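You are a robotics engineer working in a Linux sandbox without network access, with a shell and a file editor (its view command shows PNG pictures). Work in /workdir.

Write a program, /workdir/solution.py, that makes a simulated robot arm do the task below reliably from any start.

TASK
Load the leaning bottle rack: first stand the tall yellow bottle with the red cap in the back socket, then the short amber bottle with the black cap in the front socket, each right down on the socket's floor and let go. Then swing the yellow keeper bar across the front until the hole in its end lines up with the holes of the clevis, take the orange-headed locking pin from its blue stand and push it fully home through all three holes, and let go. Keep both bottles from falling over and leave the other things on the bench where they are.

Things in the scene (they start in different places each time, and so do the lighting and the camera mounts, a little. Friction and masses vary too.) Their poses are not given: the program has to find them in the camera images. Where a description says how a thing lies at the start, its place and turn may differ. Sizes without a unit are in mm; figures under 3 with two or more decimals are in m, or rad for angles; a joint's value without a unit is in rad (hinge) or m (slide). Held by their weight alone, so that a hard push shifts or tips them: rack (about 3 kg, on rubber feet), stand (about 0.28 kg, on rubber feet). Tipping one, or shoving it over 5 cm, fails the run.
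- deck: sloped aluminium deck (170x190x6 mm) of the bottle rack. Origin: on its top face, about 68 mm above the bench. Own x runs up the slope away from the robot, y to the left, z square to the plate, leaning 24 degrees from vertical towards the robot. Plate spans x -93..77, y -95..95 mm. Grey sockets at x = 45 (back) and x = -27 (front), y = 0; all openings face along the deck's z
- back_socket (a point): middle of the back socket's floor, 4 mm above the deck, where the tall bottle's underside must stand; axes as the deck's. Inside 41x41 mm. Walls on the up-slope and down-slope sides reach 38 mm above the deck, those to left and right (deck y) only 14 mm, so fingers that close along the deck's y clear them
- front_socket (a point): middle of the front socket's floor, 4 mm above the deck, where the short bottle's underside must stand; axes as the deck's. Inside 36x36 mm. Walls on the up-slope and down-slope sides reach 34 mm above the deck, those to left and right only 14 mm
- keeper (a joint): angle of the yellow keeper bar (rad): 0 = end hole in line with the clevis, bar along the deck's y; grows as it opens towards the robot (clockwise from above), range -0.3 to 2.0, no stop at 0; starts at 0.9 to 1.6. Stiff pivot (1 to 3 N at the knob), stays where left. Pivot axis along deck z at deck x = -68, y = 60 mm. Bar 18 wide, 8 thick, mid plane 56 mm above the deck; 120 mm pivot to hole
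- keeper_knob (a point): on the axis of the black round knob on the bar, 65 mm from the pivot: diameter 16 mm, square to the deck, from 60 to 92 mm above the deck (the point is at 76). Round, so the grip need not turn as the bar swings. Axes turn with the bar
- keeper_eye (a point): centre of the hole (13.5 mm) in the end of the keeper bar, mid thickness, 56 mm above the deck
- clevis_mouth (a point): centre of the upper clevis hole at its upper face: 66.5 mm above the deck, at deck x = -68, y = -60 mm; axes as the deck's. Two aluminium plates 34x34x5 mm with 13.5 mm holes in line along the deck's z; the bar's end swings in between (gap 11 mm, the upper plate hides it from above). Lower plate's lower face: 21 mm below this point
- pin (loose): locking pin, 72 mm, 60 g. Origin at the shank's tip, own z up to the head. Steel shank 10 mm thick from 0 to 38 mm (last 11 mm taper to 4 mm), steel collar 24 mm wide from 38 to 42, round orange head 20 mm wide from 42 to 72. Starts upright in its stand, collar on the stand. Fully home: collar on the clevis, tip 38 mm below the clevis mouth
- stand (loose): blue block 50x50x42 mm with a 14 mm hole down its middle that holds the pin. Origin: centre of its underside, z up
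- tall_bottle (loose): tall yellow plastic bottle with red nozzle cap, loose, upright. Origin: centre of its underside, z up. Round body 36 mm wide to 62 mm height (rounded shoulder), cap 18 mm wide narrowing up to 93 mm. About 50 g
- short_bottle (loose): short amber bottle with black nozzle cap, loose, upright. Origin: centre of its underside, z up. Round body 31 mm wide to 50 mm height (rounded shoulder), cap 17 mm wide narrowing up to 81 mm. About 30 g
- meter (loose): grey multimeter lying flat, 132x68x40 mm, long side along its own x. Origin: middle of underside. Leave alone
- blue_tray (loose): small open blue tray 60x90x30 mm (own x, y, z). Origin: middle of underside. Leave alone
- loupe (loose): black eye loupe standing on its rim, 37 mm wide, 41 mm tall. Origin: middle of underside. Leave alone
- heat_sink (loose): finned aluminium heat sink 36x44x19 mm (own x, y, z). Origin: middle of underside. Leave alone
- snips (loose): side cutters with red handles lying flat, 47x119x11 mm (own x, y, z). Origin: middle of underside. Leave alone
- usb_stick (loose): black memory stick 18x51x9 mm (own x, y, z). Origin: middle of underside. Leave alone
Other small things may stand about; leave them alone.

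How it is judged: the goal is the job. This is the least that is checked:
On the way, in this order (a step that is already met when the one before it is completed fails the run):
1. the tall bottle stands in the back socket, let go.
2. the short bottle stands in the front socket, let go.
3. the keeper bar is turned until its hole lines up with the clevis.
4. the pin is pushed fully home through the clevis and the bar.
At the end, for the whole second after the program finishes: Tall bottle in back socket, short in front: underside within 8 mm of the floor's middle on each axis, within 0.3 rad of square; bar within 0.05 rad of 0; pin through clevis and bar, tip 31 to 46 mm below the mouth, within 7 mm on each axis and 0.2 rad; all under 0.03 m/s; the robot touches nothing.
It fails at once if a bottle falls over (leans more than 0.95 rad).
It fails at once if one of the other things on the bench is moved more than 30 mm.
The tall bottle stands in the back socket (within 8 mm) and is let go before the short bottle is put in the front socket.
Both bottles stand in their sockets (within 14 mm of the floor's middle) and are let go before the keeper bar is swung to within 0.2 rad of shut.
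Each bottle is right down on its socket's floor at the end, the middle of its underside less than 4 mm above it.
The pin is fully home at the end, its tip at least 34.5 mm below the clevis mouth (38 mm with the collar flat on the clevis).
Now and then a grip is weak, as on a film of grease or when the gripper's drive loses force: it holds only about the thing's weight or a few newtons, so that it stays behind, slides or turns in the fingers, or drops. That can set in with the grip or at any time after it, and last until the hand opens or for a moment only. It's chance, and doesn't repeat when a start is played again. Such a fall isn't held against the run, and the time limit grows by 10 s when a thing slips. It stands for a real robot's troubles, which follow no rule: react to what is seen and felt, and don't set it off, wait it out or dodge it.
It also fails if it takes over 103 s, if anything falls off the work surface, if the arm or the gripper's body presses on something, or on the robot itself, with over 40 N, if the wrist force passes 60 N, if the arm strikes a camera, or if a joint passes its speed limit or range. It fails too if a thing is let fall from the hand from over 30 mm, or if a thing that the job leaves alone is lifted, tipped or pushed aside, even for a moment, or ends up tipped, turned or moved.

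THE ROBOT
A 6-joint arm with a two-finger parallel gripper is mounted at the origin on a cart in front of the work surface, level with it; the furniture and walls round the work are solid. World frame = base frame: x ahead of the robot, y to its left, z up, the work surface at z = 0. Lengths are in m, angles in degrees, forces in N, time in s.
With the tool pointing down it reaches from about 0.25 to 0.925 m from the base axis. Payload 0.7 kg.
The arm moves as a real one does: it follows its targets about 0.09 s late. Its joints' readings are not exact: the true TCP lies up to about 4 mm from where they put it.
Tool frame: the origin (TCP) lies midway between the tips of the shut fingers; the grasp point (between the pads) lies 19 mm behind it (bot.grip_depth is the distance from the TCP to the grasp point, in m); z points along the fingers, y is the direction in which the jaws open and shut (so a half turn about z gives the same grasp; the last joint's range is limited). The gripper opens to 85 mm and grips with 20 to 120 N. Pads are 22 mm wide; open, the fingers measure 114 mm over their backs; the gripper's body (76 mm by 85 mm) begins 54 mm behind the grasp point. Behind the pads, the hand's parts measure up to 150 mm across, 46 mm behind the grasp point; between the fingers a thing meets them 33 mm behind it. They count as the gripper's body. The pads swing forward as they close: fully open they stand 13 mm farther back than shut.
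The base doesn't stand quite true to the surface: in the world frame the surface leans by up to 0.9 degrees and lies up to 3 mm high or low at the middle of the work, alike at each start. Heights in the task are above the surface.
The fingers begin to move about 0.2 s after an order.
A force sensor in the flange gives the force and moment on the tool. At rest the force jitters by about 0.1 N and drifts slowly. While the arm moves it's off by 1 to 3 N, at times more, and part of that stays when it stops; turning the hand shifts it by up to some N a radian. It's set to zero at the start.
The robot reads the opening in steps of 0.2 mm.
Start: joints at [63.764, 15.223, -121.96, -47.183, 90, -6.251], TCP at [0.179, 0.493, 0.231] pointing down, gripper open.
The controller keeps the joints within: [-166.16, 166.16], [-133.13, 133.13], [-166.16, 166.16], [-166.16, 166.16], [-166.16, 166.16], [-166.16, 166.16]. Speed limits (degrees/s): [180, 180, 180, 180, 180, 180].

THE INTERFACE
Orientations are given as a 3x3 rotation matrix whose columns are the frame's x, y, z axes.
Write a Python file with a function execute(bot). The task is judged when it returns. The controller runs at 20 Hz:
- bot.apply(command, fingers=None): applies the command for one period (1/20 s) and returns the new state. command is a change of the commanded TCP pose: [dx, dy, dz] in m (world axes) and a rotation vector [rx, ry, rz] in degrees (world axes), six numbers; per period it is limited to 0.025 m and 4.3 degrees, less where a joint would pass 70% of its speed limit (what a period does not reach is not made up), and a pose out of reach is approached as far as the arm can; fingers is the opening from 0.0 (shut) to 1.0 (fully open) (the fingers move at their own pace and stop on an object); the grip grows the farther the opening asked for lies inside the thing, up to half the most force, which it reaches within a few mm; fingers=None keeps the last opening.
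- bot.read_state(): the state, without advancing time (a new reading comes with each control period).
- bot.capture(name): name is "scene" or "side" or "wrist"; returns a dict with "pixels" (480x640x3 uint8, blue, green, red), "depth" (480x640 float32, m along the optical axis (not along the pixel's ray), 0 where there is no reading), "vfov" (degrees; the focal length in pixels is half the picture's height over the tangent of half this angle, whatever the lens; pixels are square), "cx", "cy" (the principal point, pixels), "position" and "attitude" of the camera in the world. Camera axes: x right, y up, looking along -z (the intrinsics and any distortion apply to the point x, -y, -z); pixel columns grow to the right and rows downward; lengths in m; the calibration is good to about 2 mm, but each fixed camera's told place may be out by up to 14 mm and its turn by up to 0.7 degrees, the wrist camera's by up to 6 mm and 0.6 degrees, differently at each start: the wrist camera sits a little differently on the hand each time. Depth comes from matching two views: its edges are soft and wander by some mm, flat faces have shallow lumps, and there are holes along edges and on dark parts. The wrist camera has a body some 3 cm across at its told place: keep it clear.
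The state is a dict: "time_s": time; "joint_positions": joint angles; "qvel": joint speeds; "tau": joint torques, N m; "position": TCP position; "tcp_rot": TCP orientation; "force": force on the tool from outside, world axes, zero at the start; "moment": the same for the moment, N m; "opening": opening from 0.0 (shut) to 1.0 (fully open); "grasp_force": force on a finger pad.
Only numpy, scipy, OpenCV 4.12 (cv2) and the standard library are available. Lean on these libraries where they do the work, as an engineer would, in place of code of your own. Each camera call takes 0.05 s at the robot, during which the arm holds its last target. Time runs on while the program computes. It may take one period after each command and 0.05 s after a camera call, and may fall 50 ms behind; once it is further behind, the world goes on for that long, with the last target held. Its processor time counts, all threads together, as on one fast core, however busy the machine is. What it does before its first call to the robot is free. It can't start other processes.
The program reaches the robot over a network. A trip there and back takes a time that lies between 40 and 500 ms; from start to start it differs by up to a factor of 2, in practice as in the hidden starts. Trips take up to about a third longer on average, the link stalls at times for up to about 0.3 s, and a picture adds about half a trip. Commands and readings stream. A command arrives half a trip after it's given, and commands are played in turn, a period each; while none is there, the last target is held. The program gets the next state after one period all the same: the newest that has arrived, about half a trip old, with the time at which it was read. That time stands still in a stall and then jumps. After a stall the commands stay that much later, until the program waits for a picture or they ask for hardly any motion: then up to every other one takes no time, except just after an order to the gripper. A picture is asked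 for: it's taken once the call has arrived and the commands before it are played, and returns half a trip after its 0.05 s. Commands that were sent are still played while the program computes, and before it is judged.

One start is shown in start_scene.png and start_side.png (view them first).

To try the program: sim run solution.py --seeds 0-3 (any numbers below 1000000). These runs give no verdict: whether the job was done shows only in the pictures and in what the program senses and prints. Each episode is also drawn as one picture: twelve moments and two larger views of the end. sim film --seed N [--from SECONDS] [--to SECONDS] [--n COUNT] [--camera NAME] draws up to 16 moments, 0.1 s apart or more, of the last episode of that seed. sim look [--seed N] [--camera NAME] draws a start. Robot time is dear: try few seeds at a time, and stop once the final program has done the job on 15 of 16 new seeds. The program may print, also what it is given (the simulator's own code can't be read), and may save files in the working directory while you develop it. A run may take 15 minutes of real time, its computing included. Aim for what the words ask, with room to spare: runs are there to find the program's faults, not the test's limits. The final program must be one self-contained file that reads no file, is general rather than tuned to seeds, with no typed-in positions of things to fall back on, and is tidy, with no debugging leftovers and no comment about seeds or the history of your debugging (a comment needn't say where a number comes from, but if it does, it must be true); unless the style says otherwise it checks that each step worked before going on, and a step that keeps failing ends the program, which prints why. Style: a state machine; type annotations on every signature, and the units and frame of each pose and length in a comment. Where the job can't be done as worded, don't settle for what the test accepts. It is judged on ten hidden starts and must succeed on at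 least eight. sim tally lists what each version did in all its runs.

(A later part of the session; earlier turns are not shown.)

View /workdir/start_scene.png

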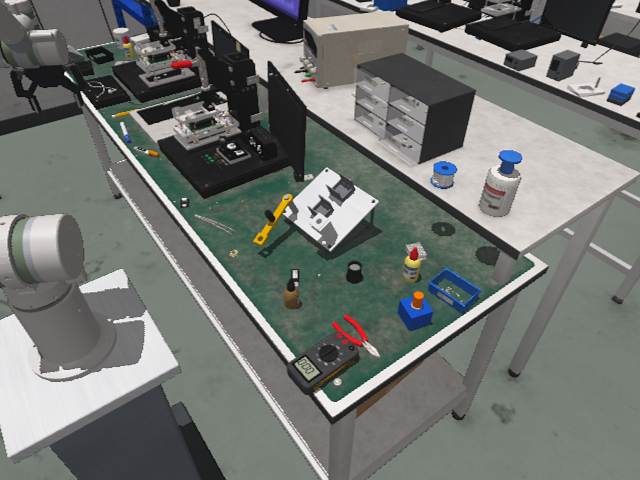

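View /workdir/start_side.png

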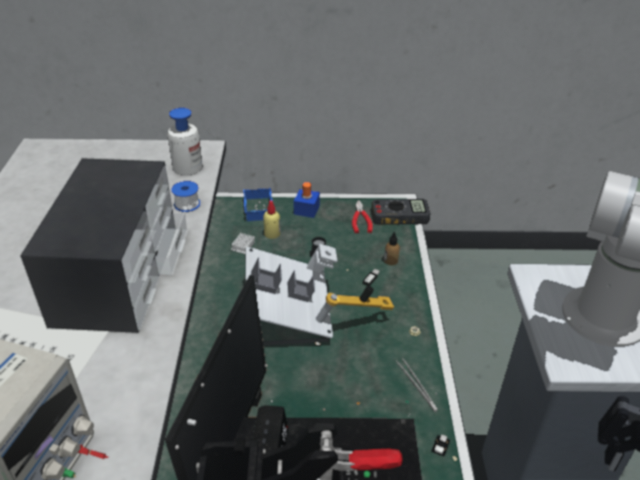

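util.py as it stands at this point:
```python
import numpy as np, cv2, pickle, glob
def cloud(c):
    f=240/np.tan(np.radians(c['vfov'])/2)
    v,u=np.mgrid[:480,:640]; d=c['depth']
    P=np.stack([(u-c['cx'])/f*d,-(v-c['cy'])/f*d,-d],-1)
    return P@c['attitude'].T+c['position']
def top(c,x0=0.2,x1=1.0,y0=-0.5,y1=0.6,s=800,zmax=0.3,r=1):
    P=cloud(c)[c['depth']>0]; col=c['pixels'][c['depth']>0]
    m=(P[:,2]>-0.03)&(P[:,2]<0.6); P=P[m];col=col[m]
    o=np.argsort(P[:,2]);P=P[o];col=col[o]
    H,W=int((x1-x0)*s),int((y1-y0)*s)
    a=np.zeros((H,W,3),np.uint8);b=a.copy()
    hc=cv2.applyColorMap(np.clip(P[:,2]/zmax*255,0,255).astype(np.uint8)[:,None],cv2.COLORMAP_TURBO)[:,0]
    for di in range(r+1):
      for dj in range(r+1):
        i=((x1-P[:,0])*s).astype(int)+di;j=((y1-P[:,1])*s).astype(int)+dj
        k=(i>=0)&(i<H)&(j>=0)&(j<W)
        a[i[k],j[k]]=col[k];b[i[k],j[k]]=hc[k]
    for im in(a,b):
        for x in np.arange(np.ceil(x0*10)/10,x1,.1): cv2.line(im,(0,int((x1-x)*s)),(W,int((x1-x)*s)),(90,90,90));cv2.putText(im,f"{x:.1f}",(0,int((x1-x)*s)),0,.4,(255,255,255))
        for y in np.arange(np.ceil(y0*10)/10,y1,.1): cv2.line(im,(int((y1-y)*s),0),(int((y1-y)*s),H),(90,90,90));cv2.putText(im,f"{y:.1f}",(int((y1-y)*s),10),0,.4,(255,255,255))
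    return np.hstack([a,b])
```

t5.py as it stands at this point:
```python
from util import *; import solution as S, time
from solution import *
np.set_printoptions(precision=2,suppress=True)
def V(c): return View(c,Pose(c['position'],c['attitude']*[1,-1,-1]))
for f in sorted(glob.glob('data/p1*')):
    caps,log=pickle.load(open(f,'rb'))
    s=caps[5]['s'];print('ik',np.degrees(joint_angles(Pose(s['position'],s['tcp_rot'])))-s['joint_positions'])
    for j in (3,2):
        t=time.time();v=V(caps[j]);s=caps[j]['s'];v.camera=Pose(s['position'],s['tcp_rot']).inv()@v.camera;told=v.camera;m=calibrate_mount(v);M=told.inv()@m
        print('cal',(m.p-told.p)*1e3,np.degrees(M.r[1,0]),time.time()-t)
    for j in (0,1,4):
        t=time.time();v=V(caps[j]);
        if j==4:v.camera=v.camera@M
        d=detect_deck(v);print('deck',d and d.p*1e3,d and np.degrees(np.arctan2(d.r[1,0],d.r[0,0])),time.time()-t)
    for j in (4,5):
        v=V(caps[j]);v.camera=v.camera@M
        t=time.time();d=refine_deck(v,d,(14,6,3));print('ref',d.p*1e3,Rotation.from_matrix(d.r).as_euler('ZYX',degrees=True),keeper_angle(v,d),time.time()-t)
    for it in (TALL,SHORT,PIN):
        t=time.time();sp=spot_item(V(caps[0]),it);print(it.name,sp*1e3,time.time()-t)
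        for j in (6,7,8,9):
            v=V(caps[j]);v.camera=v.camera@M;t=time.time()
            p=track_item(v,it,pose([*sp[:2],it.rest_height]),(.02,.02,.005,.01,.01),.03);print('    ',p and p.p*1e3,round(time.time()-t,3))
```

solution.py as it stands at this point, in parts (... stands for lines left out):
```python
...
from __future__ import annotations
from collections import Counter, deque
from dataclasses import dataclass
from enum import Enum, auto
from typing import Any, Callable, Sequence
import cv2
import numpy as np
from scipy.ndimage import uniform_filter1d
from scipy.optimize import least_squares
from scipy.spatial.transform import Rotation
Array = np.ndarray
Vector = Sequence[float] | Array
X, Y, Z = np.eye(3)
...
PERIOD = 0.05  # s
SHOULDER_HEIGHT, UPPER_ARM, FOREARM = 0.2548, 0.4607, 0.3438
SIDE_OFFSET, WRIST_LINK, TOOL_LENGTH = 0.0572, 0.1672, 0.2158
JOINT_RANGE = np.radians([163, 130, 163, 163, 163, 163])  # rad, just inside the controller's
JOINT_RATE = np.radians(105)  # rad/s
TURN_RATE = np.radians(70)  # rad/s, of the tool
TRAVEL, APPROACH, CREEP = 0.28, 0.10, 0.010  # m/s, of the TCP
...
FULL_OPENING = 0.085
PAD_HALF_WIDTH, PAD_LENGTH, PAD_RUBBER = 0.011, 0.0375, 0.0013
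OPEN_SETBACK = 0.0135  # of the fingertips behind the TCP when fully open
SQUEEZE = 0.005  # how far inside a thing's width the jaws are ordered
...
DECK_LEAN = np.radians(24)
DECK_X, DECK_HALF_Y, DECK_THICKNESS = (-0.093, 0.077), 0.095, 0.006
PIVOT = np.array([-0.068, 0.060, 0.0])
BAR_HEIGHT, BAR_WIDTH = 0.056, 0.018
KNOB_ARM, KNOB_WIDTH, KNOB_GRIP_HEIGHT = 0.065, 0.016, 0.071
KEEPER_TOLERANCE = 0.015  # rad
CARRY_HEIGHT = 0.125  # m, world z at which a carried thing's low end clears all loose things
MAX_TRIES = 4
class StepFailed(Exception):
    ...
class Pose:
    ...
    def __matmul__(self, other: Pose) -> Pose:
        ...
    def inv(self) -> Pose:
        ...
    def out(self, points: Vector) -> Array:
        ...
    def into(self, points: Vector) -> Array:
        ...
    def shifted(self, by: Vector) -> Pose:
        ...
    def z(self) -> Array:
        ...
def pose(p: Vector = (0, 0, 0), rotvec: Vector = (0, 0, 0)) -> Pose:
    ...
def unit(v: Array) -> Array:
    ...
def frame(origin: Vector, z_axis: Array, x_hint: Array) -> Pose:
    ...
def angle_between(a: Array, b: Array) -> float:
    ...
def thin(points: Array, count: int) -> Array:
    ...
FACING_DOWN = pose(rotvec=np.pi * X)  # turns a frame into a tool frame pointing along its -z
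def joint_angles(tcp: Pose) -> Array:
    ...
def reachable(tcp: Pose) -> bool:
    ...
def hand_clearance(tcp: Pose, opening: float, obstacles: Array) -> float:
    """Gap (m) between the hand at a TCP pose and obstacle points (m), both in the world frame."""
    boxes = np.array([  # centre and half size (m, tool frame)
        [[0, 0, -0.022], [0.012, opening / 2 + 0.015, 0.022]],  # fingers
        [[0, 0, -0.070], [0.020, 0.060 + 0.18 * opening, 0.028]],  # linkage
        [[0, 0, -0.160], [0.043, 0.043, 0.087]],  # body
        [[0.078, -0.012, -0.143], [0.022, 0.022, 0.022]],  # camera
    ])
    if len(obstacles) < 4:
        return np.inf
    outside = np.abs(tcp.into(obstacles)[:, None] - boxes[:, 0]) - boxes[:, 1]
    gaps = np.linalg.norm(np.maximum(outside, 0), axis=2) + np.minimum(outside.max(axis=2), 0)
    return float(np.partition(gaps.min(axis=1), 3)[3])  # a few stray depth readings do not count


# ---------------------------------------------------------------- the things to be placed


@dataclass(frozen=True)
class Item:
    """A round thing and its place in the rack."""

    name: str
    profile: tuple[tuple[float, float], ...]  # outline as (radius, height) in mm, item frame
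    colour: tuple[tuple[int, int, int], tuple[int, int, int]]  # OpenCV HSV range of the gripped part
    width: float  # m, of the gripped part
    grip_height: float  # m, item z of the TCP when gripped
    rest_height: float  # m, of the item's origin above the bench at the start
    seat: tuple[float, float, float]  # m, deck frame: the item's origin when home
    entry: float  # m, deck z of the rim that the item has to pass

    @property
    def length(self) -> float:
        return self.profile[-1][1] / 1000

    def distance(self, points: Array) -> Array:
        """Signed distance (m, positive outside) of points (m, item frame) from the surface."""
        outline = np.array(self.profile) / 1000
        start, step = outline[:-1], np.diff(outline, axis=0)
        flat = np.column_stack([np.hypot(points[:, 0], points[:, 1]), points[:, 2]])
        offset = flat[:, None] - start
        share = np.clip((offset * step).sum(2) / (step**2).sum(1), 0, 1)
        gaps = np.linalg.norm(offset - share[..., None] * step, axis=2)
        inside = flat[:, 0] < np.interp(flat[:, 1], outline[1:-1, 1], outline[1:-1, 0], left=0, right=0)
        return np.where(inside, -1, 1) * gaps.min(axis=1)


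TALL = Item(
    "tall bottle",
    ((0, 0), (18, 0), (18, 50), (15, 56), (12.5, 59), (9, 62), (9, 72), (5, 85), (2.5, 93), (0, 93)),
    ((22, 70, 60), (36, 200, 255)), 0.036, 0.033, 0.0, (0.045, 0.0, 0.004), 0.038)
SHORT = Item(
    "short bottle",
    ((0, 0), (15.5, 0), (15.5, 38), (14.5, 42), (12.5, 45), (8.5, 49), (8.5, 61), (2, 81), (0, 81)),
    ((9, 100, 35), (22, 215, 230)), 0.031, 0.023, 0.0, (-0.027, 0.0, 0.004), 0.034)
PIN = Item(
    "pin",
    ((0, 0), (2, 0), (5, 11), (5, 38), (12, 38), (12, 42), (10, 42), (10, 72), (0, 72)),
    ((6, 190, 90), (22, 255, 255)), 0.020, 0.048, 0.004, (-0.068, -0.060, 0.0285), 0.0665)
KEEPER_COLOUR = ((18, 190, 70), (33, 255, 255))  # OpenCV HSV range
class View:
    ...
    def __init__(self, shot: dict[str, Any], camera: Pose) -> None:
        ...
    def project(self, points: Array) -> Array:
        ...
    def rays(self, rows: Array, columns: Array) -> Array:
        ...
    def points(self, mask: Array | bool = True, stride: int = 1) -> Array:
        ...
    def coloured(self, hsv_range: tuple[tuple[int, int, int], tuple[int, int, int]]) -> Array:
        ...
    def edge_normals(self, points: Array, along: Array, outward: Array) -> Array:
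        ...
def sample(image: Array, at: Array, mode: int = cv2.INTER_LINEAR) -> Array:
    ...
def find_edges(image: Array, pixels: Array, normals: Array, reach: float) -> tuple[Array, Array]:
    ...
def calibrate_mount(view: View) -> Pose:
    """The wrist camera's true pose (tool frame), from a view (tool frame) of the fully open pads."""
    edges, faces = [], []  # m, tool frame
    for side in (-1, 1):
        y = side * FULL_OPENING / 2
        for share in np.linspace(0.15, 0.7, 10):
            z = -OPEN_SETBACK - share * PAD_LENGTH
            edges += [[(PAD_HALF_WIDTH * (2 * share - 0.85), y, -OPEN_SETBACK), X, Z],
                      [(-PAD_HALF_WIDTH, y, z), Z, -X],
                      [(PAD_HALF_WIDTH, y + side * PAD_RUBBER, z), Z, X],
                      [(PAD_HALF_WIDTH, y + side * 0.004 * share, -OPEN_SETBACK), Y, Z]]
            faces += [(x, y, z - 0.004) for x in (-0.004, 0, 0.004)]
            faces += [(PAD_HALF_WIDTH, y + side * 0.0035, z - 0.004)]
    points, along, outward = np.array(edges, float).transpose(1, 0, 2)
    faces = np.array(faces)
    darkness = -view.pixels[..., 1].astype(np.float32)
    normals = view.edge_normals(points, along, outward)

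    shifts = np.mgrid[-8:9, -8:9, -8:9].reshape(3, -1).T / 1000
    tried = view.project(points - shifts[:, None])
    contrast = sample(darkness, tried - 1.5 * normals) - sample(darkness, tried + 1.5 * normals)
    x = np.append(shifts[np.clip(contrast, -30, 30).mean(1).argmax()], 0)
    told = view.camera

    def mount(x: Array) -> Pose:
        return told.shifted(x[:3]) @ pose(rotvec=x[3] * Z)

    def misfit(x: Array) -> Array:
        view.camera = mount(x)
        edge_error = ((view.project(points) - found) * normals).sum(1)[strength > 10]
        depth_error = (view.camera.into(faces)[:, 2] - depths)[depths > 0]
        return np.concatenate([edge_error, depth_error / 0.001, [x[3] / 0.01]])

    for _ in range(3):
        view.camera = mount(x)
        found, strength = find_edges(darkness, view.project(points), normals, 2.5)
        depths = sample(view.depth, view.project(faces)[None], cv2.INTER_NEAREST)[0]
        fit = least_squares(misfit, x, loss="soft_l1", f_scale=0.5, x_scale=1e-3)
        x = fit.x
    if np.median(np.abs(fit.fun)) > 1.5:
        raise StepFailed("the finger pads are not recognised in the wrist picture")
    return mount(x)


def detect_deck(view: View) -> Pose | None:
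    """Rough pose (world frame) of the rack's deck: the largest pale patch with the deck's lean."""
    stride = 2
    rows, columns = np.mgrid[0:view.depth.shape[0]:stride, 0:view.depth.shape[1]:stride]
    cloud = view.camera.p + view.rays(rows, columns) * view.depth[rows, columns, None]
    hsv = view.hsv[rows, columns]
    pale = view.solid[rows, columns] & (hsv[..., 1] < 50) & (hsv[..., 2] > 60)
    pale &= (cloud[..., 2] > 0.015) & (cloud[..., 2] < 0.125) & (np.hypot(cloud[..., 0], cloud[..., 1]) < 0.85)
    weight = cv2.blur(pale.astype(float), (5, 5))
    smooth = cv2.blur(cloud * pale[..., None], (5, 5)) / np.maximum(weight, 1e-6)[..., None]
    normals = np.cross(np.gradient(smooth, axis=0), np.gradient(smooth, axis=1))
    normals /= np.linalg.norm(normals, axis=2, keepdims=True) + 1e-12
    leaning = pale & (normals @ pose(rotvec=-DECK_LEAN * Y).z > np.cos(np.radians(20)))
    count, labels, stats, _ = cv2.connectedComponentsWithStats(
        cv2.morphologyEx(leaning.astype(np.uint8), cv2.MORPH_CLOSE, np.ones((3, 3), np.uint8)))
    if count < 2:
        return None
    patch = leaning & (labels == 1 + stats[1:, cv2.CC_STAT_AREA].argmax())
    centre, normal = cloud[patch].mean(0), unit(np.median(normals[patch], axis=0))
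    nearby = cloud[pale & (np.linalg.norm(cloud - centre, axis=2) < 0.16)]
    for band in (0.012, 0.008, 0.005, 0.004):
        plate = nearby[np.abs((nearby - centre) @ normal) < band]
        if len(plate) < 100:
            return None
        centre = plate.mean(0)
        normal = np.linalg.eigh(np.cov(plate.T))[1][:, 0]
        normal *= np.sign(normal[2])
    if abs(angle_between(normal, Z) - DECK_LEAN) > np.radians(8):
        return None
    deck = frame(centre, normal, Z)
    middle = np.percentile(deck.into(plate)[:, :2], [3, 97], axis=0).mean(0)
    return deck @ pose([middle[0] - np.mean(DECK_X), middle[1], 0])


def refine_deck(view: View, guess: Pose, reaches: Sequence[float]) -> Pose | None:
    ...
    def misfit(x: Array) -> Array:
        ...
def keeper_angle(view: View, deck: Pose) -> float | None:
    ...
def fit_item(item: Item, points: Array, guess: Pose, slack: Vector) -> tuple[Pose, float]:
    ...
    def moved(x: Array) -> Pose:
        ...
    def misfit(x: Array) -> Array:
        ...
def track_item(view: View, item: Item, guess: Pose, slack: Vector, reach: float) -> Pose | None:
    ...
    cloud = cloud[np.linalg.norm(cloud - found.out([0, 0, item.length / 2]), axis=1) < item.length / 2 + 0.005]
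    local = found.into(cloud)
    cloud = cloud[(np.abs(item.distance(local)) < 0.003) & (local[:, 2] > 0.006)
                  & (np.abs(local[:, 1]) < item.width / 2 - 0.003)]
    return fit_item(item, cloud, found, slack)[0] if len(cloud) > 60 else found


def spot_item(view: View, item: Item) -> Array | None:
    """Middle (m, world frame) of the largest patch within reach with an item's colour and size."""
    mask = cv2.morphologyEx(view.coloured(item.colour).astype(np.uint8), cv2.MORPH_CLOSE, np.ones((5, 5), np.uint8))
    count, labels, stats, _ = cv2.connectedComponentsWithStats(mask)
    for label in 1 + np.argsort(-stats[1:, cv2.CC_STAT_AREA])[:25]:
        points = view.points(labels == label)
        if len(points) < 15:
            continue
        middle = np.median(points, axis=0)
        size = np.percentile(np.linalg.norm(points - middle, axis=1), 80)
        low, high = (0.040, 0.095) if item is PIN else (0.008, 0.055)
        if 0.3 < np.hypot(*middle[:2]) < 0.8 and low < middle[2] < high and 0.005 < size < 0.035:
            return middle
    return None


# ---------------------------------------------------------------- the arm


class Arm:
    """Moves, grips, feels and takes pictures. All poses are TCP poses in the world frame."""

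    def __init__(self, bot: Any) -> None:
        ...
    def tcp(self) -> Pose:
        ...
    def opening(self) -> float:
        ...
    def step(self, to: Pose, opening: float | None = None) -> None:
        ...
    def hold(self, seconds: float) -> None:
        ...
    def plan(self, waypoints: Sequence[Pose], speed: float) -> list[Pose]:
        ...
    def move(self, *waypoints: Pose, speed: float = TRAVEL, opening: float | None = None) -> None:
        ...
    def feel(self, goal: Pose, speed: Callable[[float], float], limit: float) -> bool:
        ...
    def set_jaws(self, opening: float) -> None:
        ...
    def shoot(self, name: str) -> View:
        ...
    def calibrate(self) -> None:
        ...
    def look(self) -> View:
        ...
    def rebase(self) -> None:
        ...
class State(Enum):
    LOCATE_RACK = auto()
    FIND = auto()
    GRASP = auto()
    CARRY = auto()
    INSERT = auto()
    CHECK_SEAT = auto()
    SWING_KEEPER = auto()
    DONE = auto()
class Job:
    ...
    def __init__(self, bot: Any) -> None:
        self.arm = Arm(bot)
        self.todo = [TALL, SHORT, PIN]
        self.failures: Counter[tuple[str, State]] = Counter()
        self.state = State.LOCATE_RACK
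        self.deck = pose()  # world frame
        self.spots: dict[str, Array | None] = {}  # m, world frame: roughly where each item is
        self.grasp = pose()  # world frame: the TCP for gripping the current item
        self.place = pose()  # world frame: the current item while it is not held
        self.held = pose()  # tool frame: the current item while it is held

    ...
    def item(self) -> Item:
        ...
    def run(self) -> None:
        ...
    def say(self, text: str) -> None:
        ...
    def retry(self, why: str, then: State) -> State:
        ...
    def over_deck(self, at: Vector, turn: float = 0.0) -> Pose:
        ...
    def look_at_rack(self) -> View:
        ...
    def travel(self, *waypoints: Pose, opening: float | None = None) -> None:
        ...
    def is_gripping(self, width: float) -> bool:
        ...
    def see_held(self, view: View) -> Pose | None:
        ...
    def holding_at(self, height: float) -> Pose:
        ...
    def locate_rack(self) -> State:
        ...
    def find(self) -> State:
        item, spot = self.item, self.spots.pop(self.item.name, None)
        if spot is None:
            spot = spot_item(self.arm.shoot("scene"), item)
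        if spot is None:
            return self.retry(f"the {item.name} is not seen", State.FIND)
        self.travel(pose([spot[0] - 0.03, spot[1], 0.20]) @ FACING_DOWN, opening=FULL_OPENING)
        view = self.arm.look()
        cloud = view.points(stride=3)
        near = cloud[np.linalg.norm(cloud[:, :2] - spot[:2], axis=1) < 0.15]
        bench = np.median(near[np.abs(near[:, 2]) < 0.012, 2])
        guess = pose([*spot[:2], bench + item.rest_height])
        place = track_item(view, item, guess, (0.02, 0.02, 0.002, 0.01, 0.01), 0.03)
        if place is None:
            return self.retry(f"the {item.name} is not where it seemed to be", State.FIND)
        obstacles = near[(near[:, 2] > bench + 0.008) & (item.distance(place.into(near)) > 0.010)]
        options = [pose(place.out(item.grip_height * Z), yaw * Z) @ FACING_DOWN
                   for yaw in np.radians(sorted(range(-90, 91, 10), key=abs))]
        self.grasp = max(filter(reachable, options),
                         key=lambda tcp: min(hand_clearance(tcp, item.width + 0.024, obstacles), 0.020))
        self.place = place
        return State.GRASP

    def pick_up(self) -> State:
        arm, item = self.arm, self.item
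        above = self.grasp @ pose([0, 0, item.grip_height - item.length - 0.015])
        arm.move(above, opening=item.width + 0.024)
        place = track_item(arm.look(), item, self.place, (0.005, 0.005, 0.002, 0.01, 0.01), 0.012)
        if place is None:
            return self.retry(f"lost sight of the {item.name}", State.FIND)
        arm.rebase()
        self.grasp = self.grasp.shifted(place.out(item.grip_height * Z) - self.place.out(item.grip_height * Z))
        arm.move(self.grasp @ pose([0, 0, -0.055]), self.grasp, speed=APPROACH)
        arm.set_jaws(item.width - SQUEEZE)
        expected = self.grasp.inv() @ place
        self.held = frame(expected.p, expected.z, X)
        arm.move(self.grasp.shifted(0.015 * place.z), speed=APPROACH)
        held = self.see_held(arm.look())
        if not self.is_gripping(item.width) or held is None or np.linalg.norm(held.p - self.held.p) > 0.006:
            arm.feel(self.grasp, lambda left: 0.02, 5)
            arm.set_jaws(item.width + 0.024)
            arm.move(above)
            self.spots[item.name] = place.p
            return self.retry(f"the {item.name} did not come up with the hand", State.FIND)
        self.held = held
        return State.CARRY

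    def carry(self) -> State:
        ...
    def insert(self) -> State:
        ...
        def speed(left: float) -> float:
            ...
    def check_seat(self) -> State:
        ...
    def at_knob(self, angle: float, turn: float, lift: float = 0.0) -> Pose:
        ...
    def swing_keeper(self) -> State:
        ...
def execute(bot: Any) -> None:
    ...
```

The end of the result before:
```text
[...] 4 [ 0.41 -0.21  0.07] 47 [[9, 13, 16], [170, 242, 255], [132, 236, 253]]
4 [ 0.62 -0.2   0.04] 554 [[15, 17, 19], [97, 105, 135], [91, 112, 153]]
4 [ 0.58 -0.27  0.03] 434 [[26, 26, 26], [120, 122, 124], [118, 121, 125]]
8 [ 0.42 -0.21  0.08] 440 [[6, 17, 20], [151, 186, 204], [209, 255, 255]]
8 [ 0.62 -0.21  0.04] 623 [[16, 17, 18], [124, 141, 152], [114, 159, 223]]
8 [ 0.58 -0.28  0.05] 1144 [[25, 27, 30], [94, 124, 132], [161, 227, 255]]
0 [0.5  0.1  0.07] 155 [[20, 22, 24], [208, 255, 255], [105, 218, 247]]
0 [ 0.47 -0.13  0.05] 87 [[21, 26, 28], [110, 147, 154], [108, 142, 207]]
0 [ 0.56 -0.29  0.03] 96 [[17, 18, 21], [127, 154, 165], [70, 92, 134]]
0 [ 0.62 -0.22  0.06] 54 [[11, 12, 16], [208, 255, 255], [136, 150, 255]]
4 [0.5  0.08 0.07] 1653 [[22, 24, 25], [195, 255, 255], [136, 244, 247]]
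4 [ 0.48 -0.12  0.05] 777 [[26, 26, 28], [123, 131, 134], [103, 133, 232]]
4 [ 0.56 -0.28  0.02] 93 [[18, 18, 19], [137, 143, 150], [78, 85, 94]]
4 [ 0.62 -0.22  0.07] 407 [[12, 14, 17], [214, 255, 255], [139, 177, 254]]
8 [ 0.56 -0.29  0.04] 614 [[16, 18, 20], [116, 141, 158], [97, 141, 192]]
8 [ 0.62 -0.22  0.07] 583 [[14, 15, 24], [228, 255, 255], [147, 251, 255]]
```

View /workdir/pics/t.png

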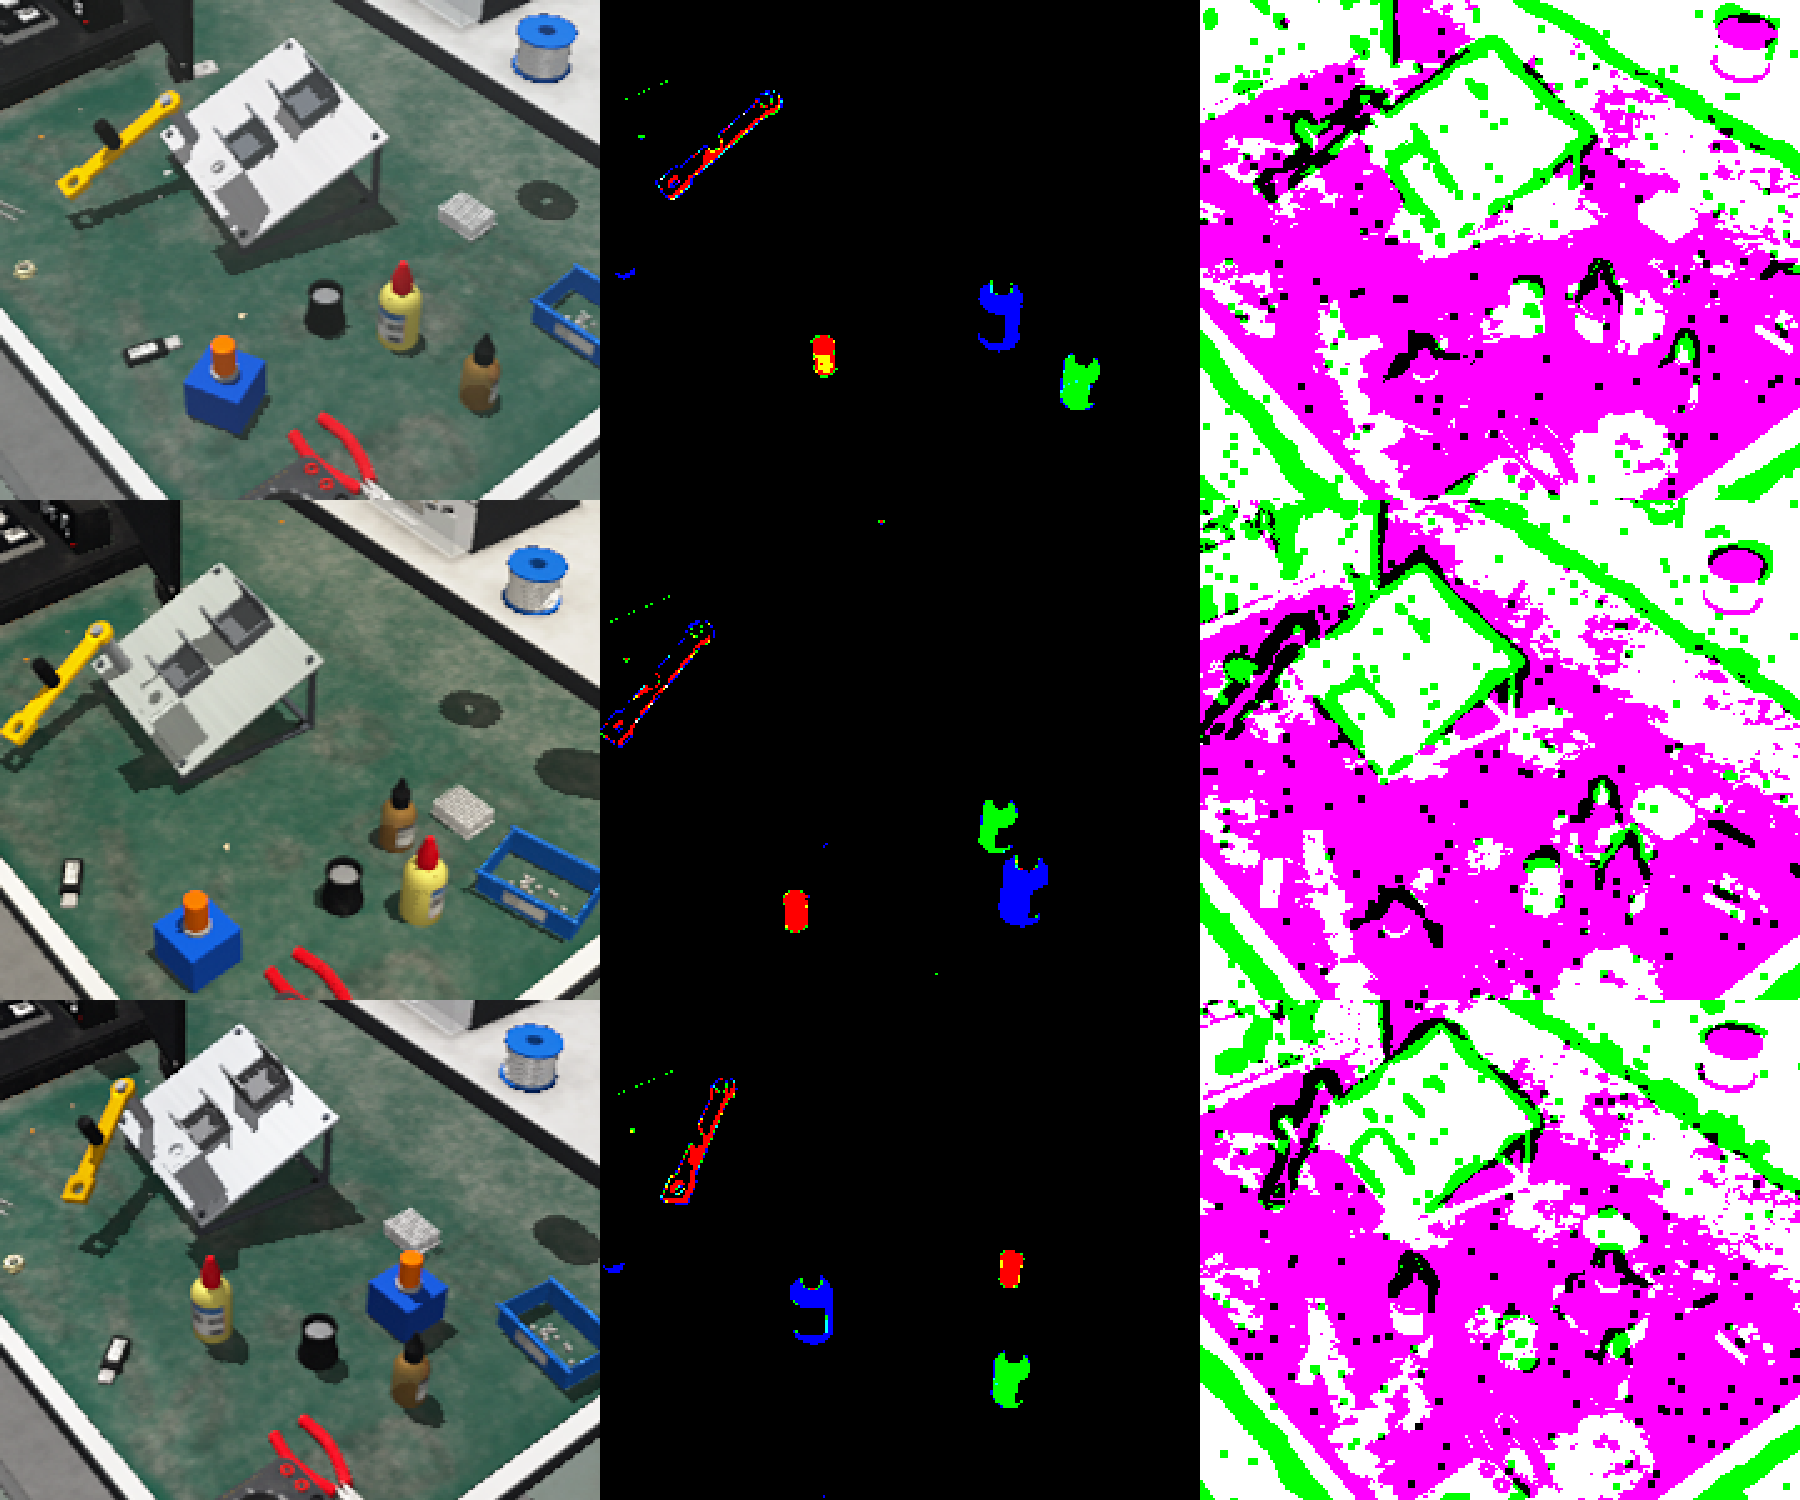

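```bash
cd /workdir; python3 - <<'E'
s=open('solution.py').read()
a=s.index('def spot_item');b=s.index('# ---------------------------------------------------------------- the arm')
s=s[:a]+'''def spot_item(view: View, item: Item) -> list[Array]:
    """Middles (m, world frame) of the patches within reach with an item's colour and size, largest first."""
    mask = cv2.morphologyEx(view.coloured(item.colour).astype(np.uint8), cv2.MORPH_OPEN, np.ones((3, 3), np.uint8))
    _, labels, stats, _ = cv2.connectedComponentsWithStats(cv2.dilate(mask, np.ones((5, 5), np.uint8)))
    rows, columns = np.nonzero((mask > 0) & (view.depth > 0))
    cloud = view.camera.p + view.rays(rows, columns) * view.depth[rows, columns, None]
    spots = []
    for label in 1 + np.argsort(-stats[1:, cv2.CC_STAT_AREA]):
        points = cloud[labels[rows, columns] == label]
        if len(points) >= 12:
            middle = np.median(points, axis=0)
            size = np.percentile(np.linalg.norm(points - middle, axis=1), 80)
            if 0.3 < np.hypot(*middle[:2]) < 0.8 and 0 < middle[2] < 0.1 and size < 0.04:
                spots.append(middle)
    return spots


'''+s[b:]
s=s.replace('((9, 100, 35), (22, 215, 230))','((9, 90, 35), (21, 190, 240))').replace('((6, 190, 90), (22, 255, 255))','((5, 180, 80), (18, 255, 255))').replace('((22, 70, 60), (36, 200, 255))','((23, 70, 60), (36, 185, 255))')
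s=s.replace("x = np.append(shifts[np.clip(contrast, -30, 30).mean(1).argmax()], 0)","shift = shifts[np.clip(contrast, -30, 30).mean(1).argmax()]")
s=s.replace('''    def mount(x: Array) -> Pose:
        return told.shifted(x[:3]) @ pose(rotvec=x[3] * Z)

    def misfit(x: Array) -> Array:
        view.camera = mount(x)''','''    def misfit(trial: Array) -> Array:
        view.camera = told.shifted(trial)''').replace(", [x[3] / 0.01]])","])").replace("        view.camera = mount(x)\n","        view.camera = told.shifted(shift)\n").replace("least_squares(misfit, x, loss","least_squares(misfit, shift, loss").replace("        x = fit.x\n","        shift = fit.x\n").replace("return mount(x)","return told.shifted(shift)")
s=s.replace('''        item, spot = self.item, self.spots.pop(self.item.name, None)
        if spot is None:
            spot = spot_item(self.arm.shoot("scene"), item)
        if spot is None:
            return self.retry(f"the {item.name} is not seen", State.FIND)
''','''        item = self.item
        spots = self.spots[item.name] = self.spots[item.name] or spot_item(self.arm.shoot("scene"), item)
        if not spots:
            return self.retry(f"the {item.name} is not seen", State.FIND)
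        spot = spots.pop(0)
''').replace("self.spots[item.name] = place.p","self.spots[item.name] = [place.p]").replace("dict[str, Array | None]","dict[str, list[Array]]")
s=s.replace("(hsv[..., 2] > 60)","(hsv[..., 2] > 90)")
s=s.replace('''    for band in (0.012, 0.008, 0.005, 0.004):
        plate = nearby[np.abs((nearby - centre) @ normal) < band]
        if len(plate) < 100:
            return None
        centre = plate.mean(0)
        normal = np.linalg.eigh(np.cov(plate.T))[1][:, 0]
        normal *= np.sign(normal[2])
''','''    centre = centre + normal * np.median((nearby - centre) @ normal)
    for band in (0.020, 0.012, 0.008, 0.006, 0.005):
        plate = nearby[np.abs((nearby - centre) @ normal) < band]
        if len(plate) < 100:
            return None
        centre = plate.mean(0)
        normal = np.linalg.eigh(np.cov(plate.T))[1][:, 0]
        normal *= np.sign(normal[2])
''')
open('solution.py','w').write(s)
E
sed -i 's/sp=spot_item(V(caps\[0\]),it);print(it.name,sp\*1e3/sp=spot_item(V(caps[0]),it);print(it.name,sp,spot_item(V(caps[1]),it));sp=sp[0];print(0/' t5.py; OMP_NUM_THREADS=1 python3 t5.py
```

```text
ik [-0.01  0.01  0.   -0.    0.   -0.01]
cal [ 3.44 -2.5   3.63] 1.4532986408030139e-15 0.04285025596618652
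cal [ 3.44 -2.45  3.34] 1.7278452388172007e-14 0.022862672805786133
deck None None 0.013333559036254883
deck [632.23   5.77  49.56] -8.978959103216274 0.012511730194091797
deck [642.97   2.23  66.63] -9.646019561856647 0.01391744613647461
ref [642.08   1.86  65.77] [-10.39 -23.2    0.26] 1.472618412119141 0.01281118392944336
ref [641.86   2.24  66.47] [-10.34 -23.16   0.26] 1.4783452249622622 0.01050567626953125
tall bottle [array([ 0.59, -0.25,  0.05])] [array([ 0.59, -0.22,  0.02]), array([0.56, 0.07, 0.07])]
0 0.005044698715209961
     [ 592.67 -229.37   -1.18] 0.017
     [ 592.41 -229.7    -0.88] 0.017
     None 0.008
     [ 594.03 -231.88   -0.14] 0.019
short bottle [array([ 0.58, -0.34,  0.04])] [array([ 0.59, -0.32,  0.03]), array([0.51, 0.08, 0.05]), array([0.57, 0.07, 0.06])]
0 0.005179405212402344
     [ 597.74 -321.69   -3.54] 0.02
     [ 598.59 -322.7    -2.53] 0.019
     [ 600.2  -323.96    0.36] 0.025
     [ 600.58 -325.      0.82] 0.022
pin [array([ 0.43, -0.2 ,  0.07])] [array([ 0.43, -0.2 ,  0.04])]
0 0.004790782928466797
     [ 430.72 -193.65    3.59] 0.014
     [ 430.29 -195.04    4.08] 0.015
     [ 430.33 -196.44    3.34] 0.021
     [ 430.76 -198.29    3.45] 0.018
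ik [-0.01  0.01  0.   -0.    0.   -0.01]
cal [2.72 3.44 2.48] 3.522010988909591e-15 0.022979736328125
cal [2.05 3.33 3.24] 2.8792858757821677e-14 0.01971888542175293
deck [602.75  28.48  70.92] -8.666670614209034 0.012547969818115234
deck [595.22  33.02  68.33] -8.393313914016215 0.012531042098999023
deck [602.7   35.51  68.84] -5.792881497594749 0.01428365707397461
ref [600.36  34.63  67.16] [ -5.66 -23.59   0.04] 1.3059791922029529 0.013613700866699219
ref [599.97  35.02  67.3 ] [ -5.76 -23.52  -0.17] 1.2975286442843863 0.012186527252197266
tall bottle [array([ 0.58, -0.29,  0.04])] [array([ 0.58, -0.28,  0.03]), array([0.51, 0.1 , 0.09]), array([0.43, 0.07, 0.05])]
0 0.0053517818450927734
     [ 587.22 -283.1    -0.85] 0.018
     [ 586.86 -282.38   -0.47] 0.023
     [ 587.34 -283.71    0.16] 0.02
     [ 587.76 -284.07    0.54] 0.021
short bottle [array([ 0.62, -0.22,  0.03])] [array([ 0.62, -0.21,  0.02]), array([0.45, 0.09, 0.06]), array([ 0.33, -0.3 ,  0.01])]
0 0.005162239074707031
     [ 623.13 -211.58   -2.05] 0.019
     [ 624.18 -211.78   -0.75] 0.019
     [ 625.29 -212.16   -0.45] 0.019
     [ 625.61 -212.75   -0.7 ] 0.023
pin [array([ 0.41, -0.22,  0.07])] [array([ 0.41, -0.22,  0.06])]
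0 0.0051805973052978516
     [ 407.81 -206.38    4.86] 0.018
     [ 409.55 -209.57    4.92] 0.018
     None 0.001
     [ 410.14 -211.      4.52] 0.02
ik [-0.01  0.01  0.   -0.    0.   -0.01]
cal [ 4.17 -1.32  2.6 ] -5.261517243148818e-16 0.021195173263549805
cal [ 4.23 -1.32  1.52] 2.7647637216859766e-14 0.019784212112426758
deck [623.03  49.28  71.24] -6.364231753283205 0.012256860733032227
deck [640.99  58.18  57.33] -10.09102332030529 0.01245570182800293
deck [630.81  43.89  68.79] -7.338014634476766 0.01465463638305664
ref [628.82  43.42  67.4 ] [ -6.65 -23.58  -0.31] 0.9112952636625175 0.011719226837158203
ref [629.73  43.9   68.03] [ -6.42 -23.62  -0.44] 0.9192721646604736 0.010524749755859375
tall bottle [array([ 0.47, -0.13,  0.05]), array([ 0.46, -0.14,  0.01])] [array([ 0.5 , -0.11,  0.02])]
0 0.005364179611206055
     [ 478.02 -131.98    1.59] 0.024
     [ 479.44 -132.42    0.46] 0.027
     None 0.001
     [ 480.13 -131.23    1.44] 0.018
short bottle [array([ 0.56, -0.29,  0.03])] [array([ 0.59, -0.28,  0.01])]
0 0.005446672439575195
     [ 568.82 -294.18   -0.62] 0.023
     [ 568.82 -295.83    0.24] 0.019
     [ 568.04 -294.69   -0.15] 0.021
     [ 568.71 -293.43    0.61] 0.023
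pin [array([ 0.62, -0.22,  0.06]), array([0.38, 0.58, 0.02])] [array([ 0.65, -0.22,  0.05])]
0 0.004966259002685547
     [ 628.09 -225.84    2.87] 0.018
     [ 628.12 -225.83    3.22] 0.02
     [ 627.93 -224.74    2.68] 0.021
     [ 627.8  -225.3     2.65] 0.019
```

```bash
cd /workdir; cat > t7.py <<'E'
from util import *; import solution as S, time
from solution import *
np.set_printoptions(precision=2,suppress=True)
def V(c): return View(c,Pose(c['position'],c['attitude']*[1,-1,-1]))
sift=cv2.SIFT_create(contrastThreshold=.015)
for f in sorted(glob.glob('data/p1*')):
    caps,log=pickle.load(open(f,'rb'))
    v=V(caps[3]);P=v.points((v.hsv[...,1]<30)&(v.hsv[...,2]>200));P=P[(abs(P[:,2])<.01)&(abs(P[:,0]-.335)<.025)&(abs(P[:,1]-.03)<.25)]
    print('edge',np.degrees(np.polyfit(P[:,1],P[:,0],1)[0]))
    F=[]
    for c in caps[3:]:
        v=V(c);k,d=sift.detectAndCompute(v.pixels,None);uv=np.array([q.pt for q in k]);z=sample(v.depth,uv[None],0)[0]
        L=np.c_[(uv-v.centre)/v.focal,np.ones(len(z))]*z[:,None];W=v.camera.out(L);m=(z>.17)&(abs(W[:,2])<.012);F.append((v.camera,L[m],W[m],d[m]))
    pairs=[]
    for i in range(len(F)):
        for j in range(i):
            M=[(a.queryIdx,a.trainIdx) for a,b in cv2.BFMatcher().knnMatch(F[i][3],F[j][3],k=2) if a.distance<.7*b.distance and np.linalg.norm(F[i][2][a.queryIdx]-F[j][2][a.trainIdx])<.03]
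            if len(M)>5: M=np.array(M);pairs.append((i,j,M))
    T=Pose(caps[2]['s']['position'],caps[2]['s']['tcp_rot']);told=T.inv()@V(caps[2]).camera
    def res(x):
        m=pose(told.r.T@x[:3]*1e-3,np.radians(x[3:6]));return np.concatenate([((F[i][0]@m).out(F[i][1][M[:,0]]*(1+x[6]/100))-(F[j][0]@m).out(F[j][1][M[:,1]]*(1+x[6]/100))).ravel()*1e3 for i,j,M in pairs]+[[x[2]*.3]])
    r=least_squares(res,np.zeros(7),loss='soft_l1');print(r.x,np.median(abs(r.fun)),len(r.fun))
E
python3 t7.py
```

```text
edge -0.6961126899713711
[ 2.17 -3.43  2.59  0.17  0.4   0.4  -0.85] 0.5053236700957864 2260
edge -0.7797561515884389
[ 1.11  3.23  1.65  0.23  0.07  0.32 -0.28] 0.4617291814857788 3412
edge -0.034121499348178104
[ 3.78 -1.54  0.21  0.04 -0.16 -0.18 -0.24] 0.4555754360876241 3907
```

```bash
cd /workdir; cat > t8.py <<'E'
from util import *; import solution as S, time
from solution import *
np.set_printoptions(precision=2,suppress=True)
def V(c): return View(c,Pose(c['position'],c['attitude']*[1,-1,-1]))
BA=[[2.17,-3.43,2.59,0.17,0.4,0.4],[1.11,3.23,1.65,0.23,0.07,0.32],[3.78,-1.54,0.21,0.04,-0.16,-0.18]]
def model(hw,tip,y0,rub,hw2,tip2):
    E=[]
    for s in(-1,1):
        for t in np.linspace(.15,.7,10):
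            z=tip-t*.0375
            E+=[[(hw*(2*t-.85),s*y0,tip),X,Z],[(-hw,s*y0,z),Z,-X],[(hw2,s*(y0+rub),z),Z,X],[(hw2,s*(y0+.001+.003*t),tip2),Y,Z]]
    return np.array(E,float).transpose(1,0,2)
D=[]
for f,x in zip(sorted(glob.glob('data/p1*')),np.array(BA)):
    caps,log=pickle.load(open(f,'rb'))
    for j in(2,3):
        v=V(caps[j]);s=caps[j]['s'];v.camera=(Pose(s['position'],s['tcp_rot']).inv()@v.camera).shifted(x[:3]/1e3)@pose(rotvec=np.radians(x[3:]))
        P,A,O=model(.011,-.0135,.0425,.0013,.011,-.0135);n=v.edge_normals(P,A,O);e,b=find_edges(-v.pixels[...,1].astype(np.float32),v.project(P),n,4)
        print(np.median(((v.project(P)-e)*n).sum(1).reshape(2,10,4),1).ravel(),np.median(b.reshape(2,10,4),1).ravel().round());D.append((v,e,n,b))
r=least_squares(lambda x:np.concatenate([((v.project(model(x[0],-.0135,x[1],x[2],.011,x[3])[0])-e)*n).sum(1)*(b>10) for v,e,n,b in D]),[.011,.0425,.0013,-.0135],loss='cauchy',f_scale=.5,x_scale=1e-3);print(r.x*1e3,np.median(abs(r.fun)))
E
python3 t8.py
```

```text
[ 0.44  0.88 -0.57  4.   -0.42  0.    0.07  4.  ] [89. 85. 60. 66. 70. 65. 61. 43.]
[ 0.44  0.78 -0.41  4.   -0.38 -0.23  0.37  4.  ] [93. 86. 51. 68. 91. 85. 53. 32.]
[ 0.57  0.89 -0.49  4.   -0.59 -0.14  0.13  4.  ] [104. 101.  55.  87.  84.  88.  38.  45.]
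[ 0.52  0.67 -0.31  4.   -0.51 -0.51  0.52  4.  ] [108. 104.  63.  83.  88. 111.  51.  11.]
[ 1.14  1.63 -1.26  4.   -0.92 -0.52  0.59  4.  ] [99. 94. 71. 79. 73. 50. 74. 54.]
[ 1.07  1.43 -1.08  4.   -0.81 -0.63  0.84  4.  ] [104.  99.  47.  84.  99. 118.  48.  17.]
[ 11.4   42.7    1.18 -16.76] 0.3603164259066499
```

```bash
cd /workdir; sed -i 's/P,A,O=model(.011,-.0135,.0425,.0013,.011,-.0135)/P,A,O=model(.011,-.015,.0425,.0013,.011,-.018)/; s/model(x\[0\],-.0135,x\[1\],x\[2\],.011,x\[3\])/model(x[0],x[4],x[1],x[2],.011,x[3])/; s/\[.011,.0425,.0013,-.0135\]/[.011,.0425,.0013,-.017,-.015]/' t8.py; python3 t8.py; python3 - <<'E'
import sys;sys.path.insert(0,'/workdir')
from util import *
from solution import *
BA=[[2.17,-3.43,2.59,0.17,0.4,0.4],[1.11,3.23,1.65,0.23,0.07,0.32],[3.78,-1.54,0.21,0.04,-0.16,-0.18]]
rows=[]
for f,x in zip(sorted(glob.glob('/workdir/data/p1*')),np.array(BA)):
    caps,log=pickle.load(open(f,'rb'));r=[]
    for j,y,tip,box in((2,.0425,-.0135,(190,280)),(2,.0425,-.0135,(410,280)),(8,0,0,(290,270))):
        c=caps[j];v=View(c,Pose(c['position'],c['attitude']*[1,-1,-1]));s=c['s'];v.camera=(Pose(s['position'],s['tcp_rot']).inv()@v.camera).shifted(x[:3]/1e3)@pose(rotvec=np.radians(x[3:]))
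        o=cv2.resize((255*(v.pixels/255.)**.6).astype(np.uint8),None,fx=4,fy=4,interpolation=0)
        for sg in(-1,1):
            q=v.project(np.array([[.011,sg*y,tip],[-.011,sg*y,tip],[-.011,sg*y,tip-.0375],[.011,sg*y,tip-.0375]]));cv2.polylines(o,[np.round(q*4+1.5).astype(np.int32)],True,(0,0,255))
        r.append(o[box[1]*4:box[1]*4+480,box[0]*4:box[0]*4+480])
    rows.append(np.hstack(r))
cv2.imwrite('/workdir/pics/t.png',np.vstack(rows))
E
```

View /workdir/pics/t.png

```text
[-0.16  0.91 -0.55 -1.6  -2.07  0.04  0.15  3.24] [90. 86. 60. 30. 70. 66. 62. 39.]
[-0.16  0.84 -0.45 -0.99 -2.08 -0.12  0.4  -0.7 ] [93. 86. 53. 39. 90. 87. 54. 42.]
[-0.36  0.88 -0.46 -2.08 -2.08 -0.2   0.15 -1.01] [104. 100.  53.  63.  85.  88.  38.  39.]
[-0.36  0.65 -0.31 -1.83 -2.   -0.45  0.47 -0.33] [107. 104.  65.  69.  87. 131.  51.  44.]
[ 0.26  1.6  -1.22 -2.48 -2.44 -0.52  0.6   3.33] [100.  95.  72.  46.  73.  49.  73.  42.]
[ 0.38  1.4  -1.08 -1.8  -2.37 -0.67  0.91 -0.2 ] [104.  98.  47.  67. 100. 112.  48.  63.]
[ 12.79  43.46   0.41 -17.02 -10.71] 0.38738341806109644
```

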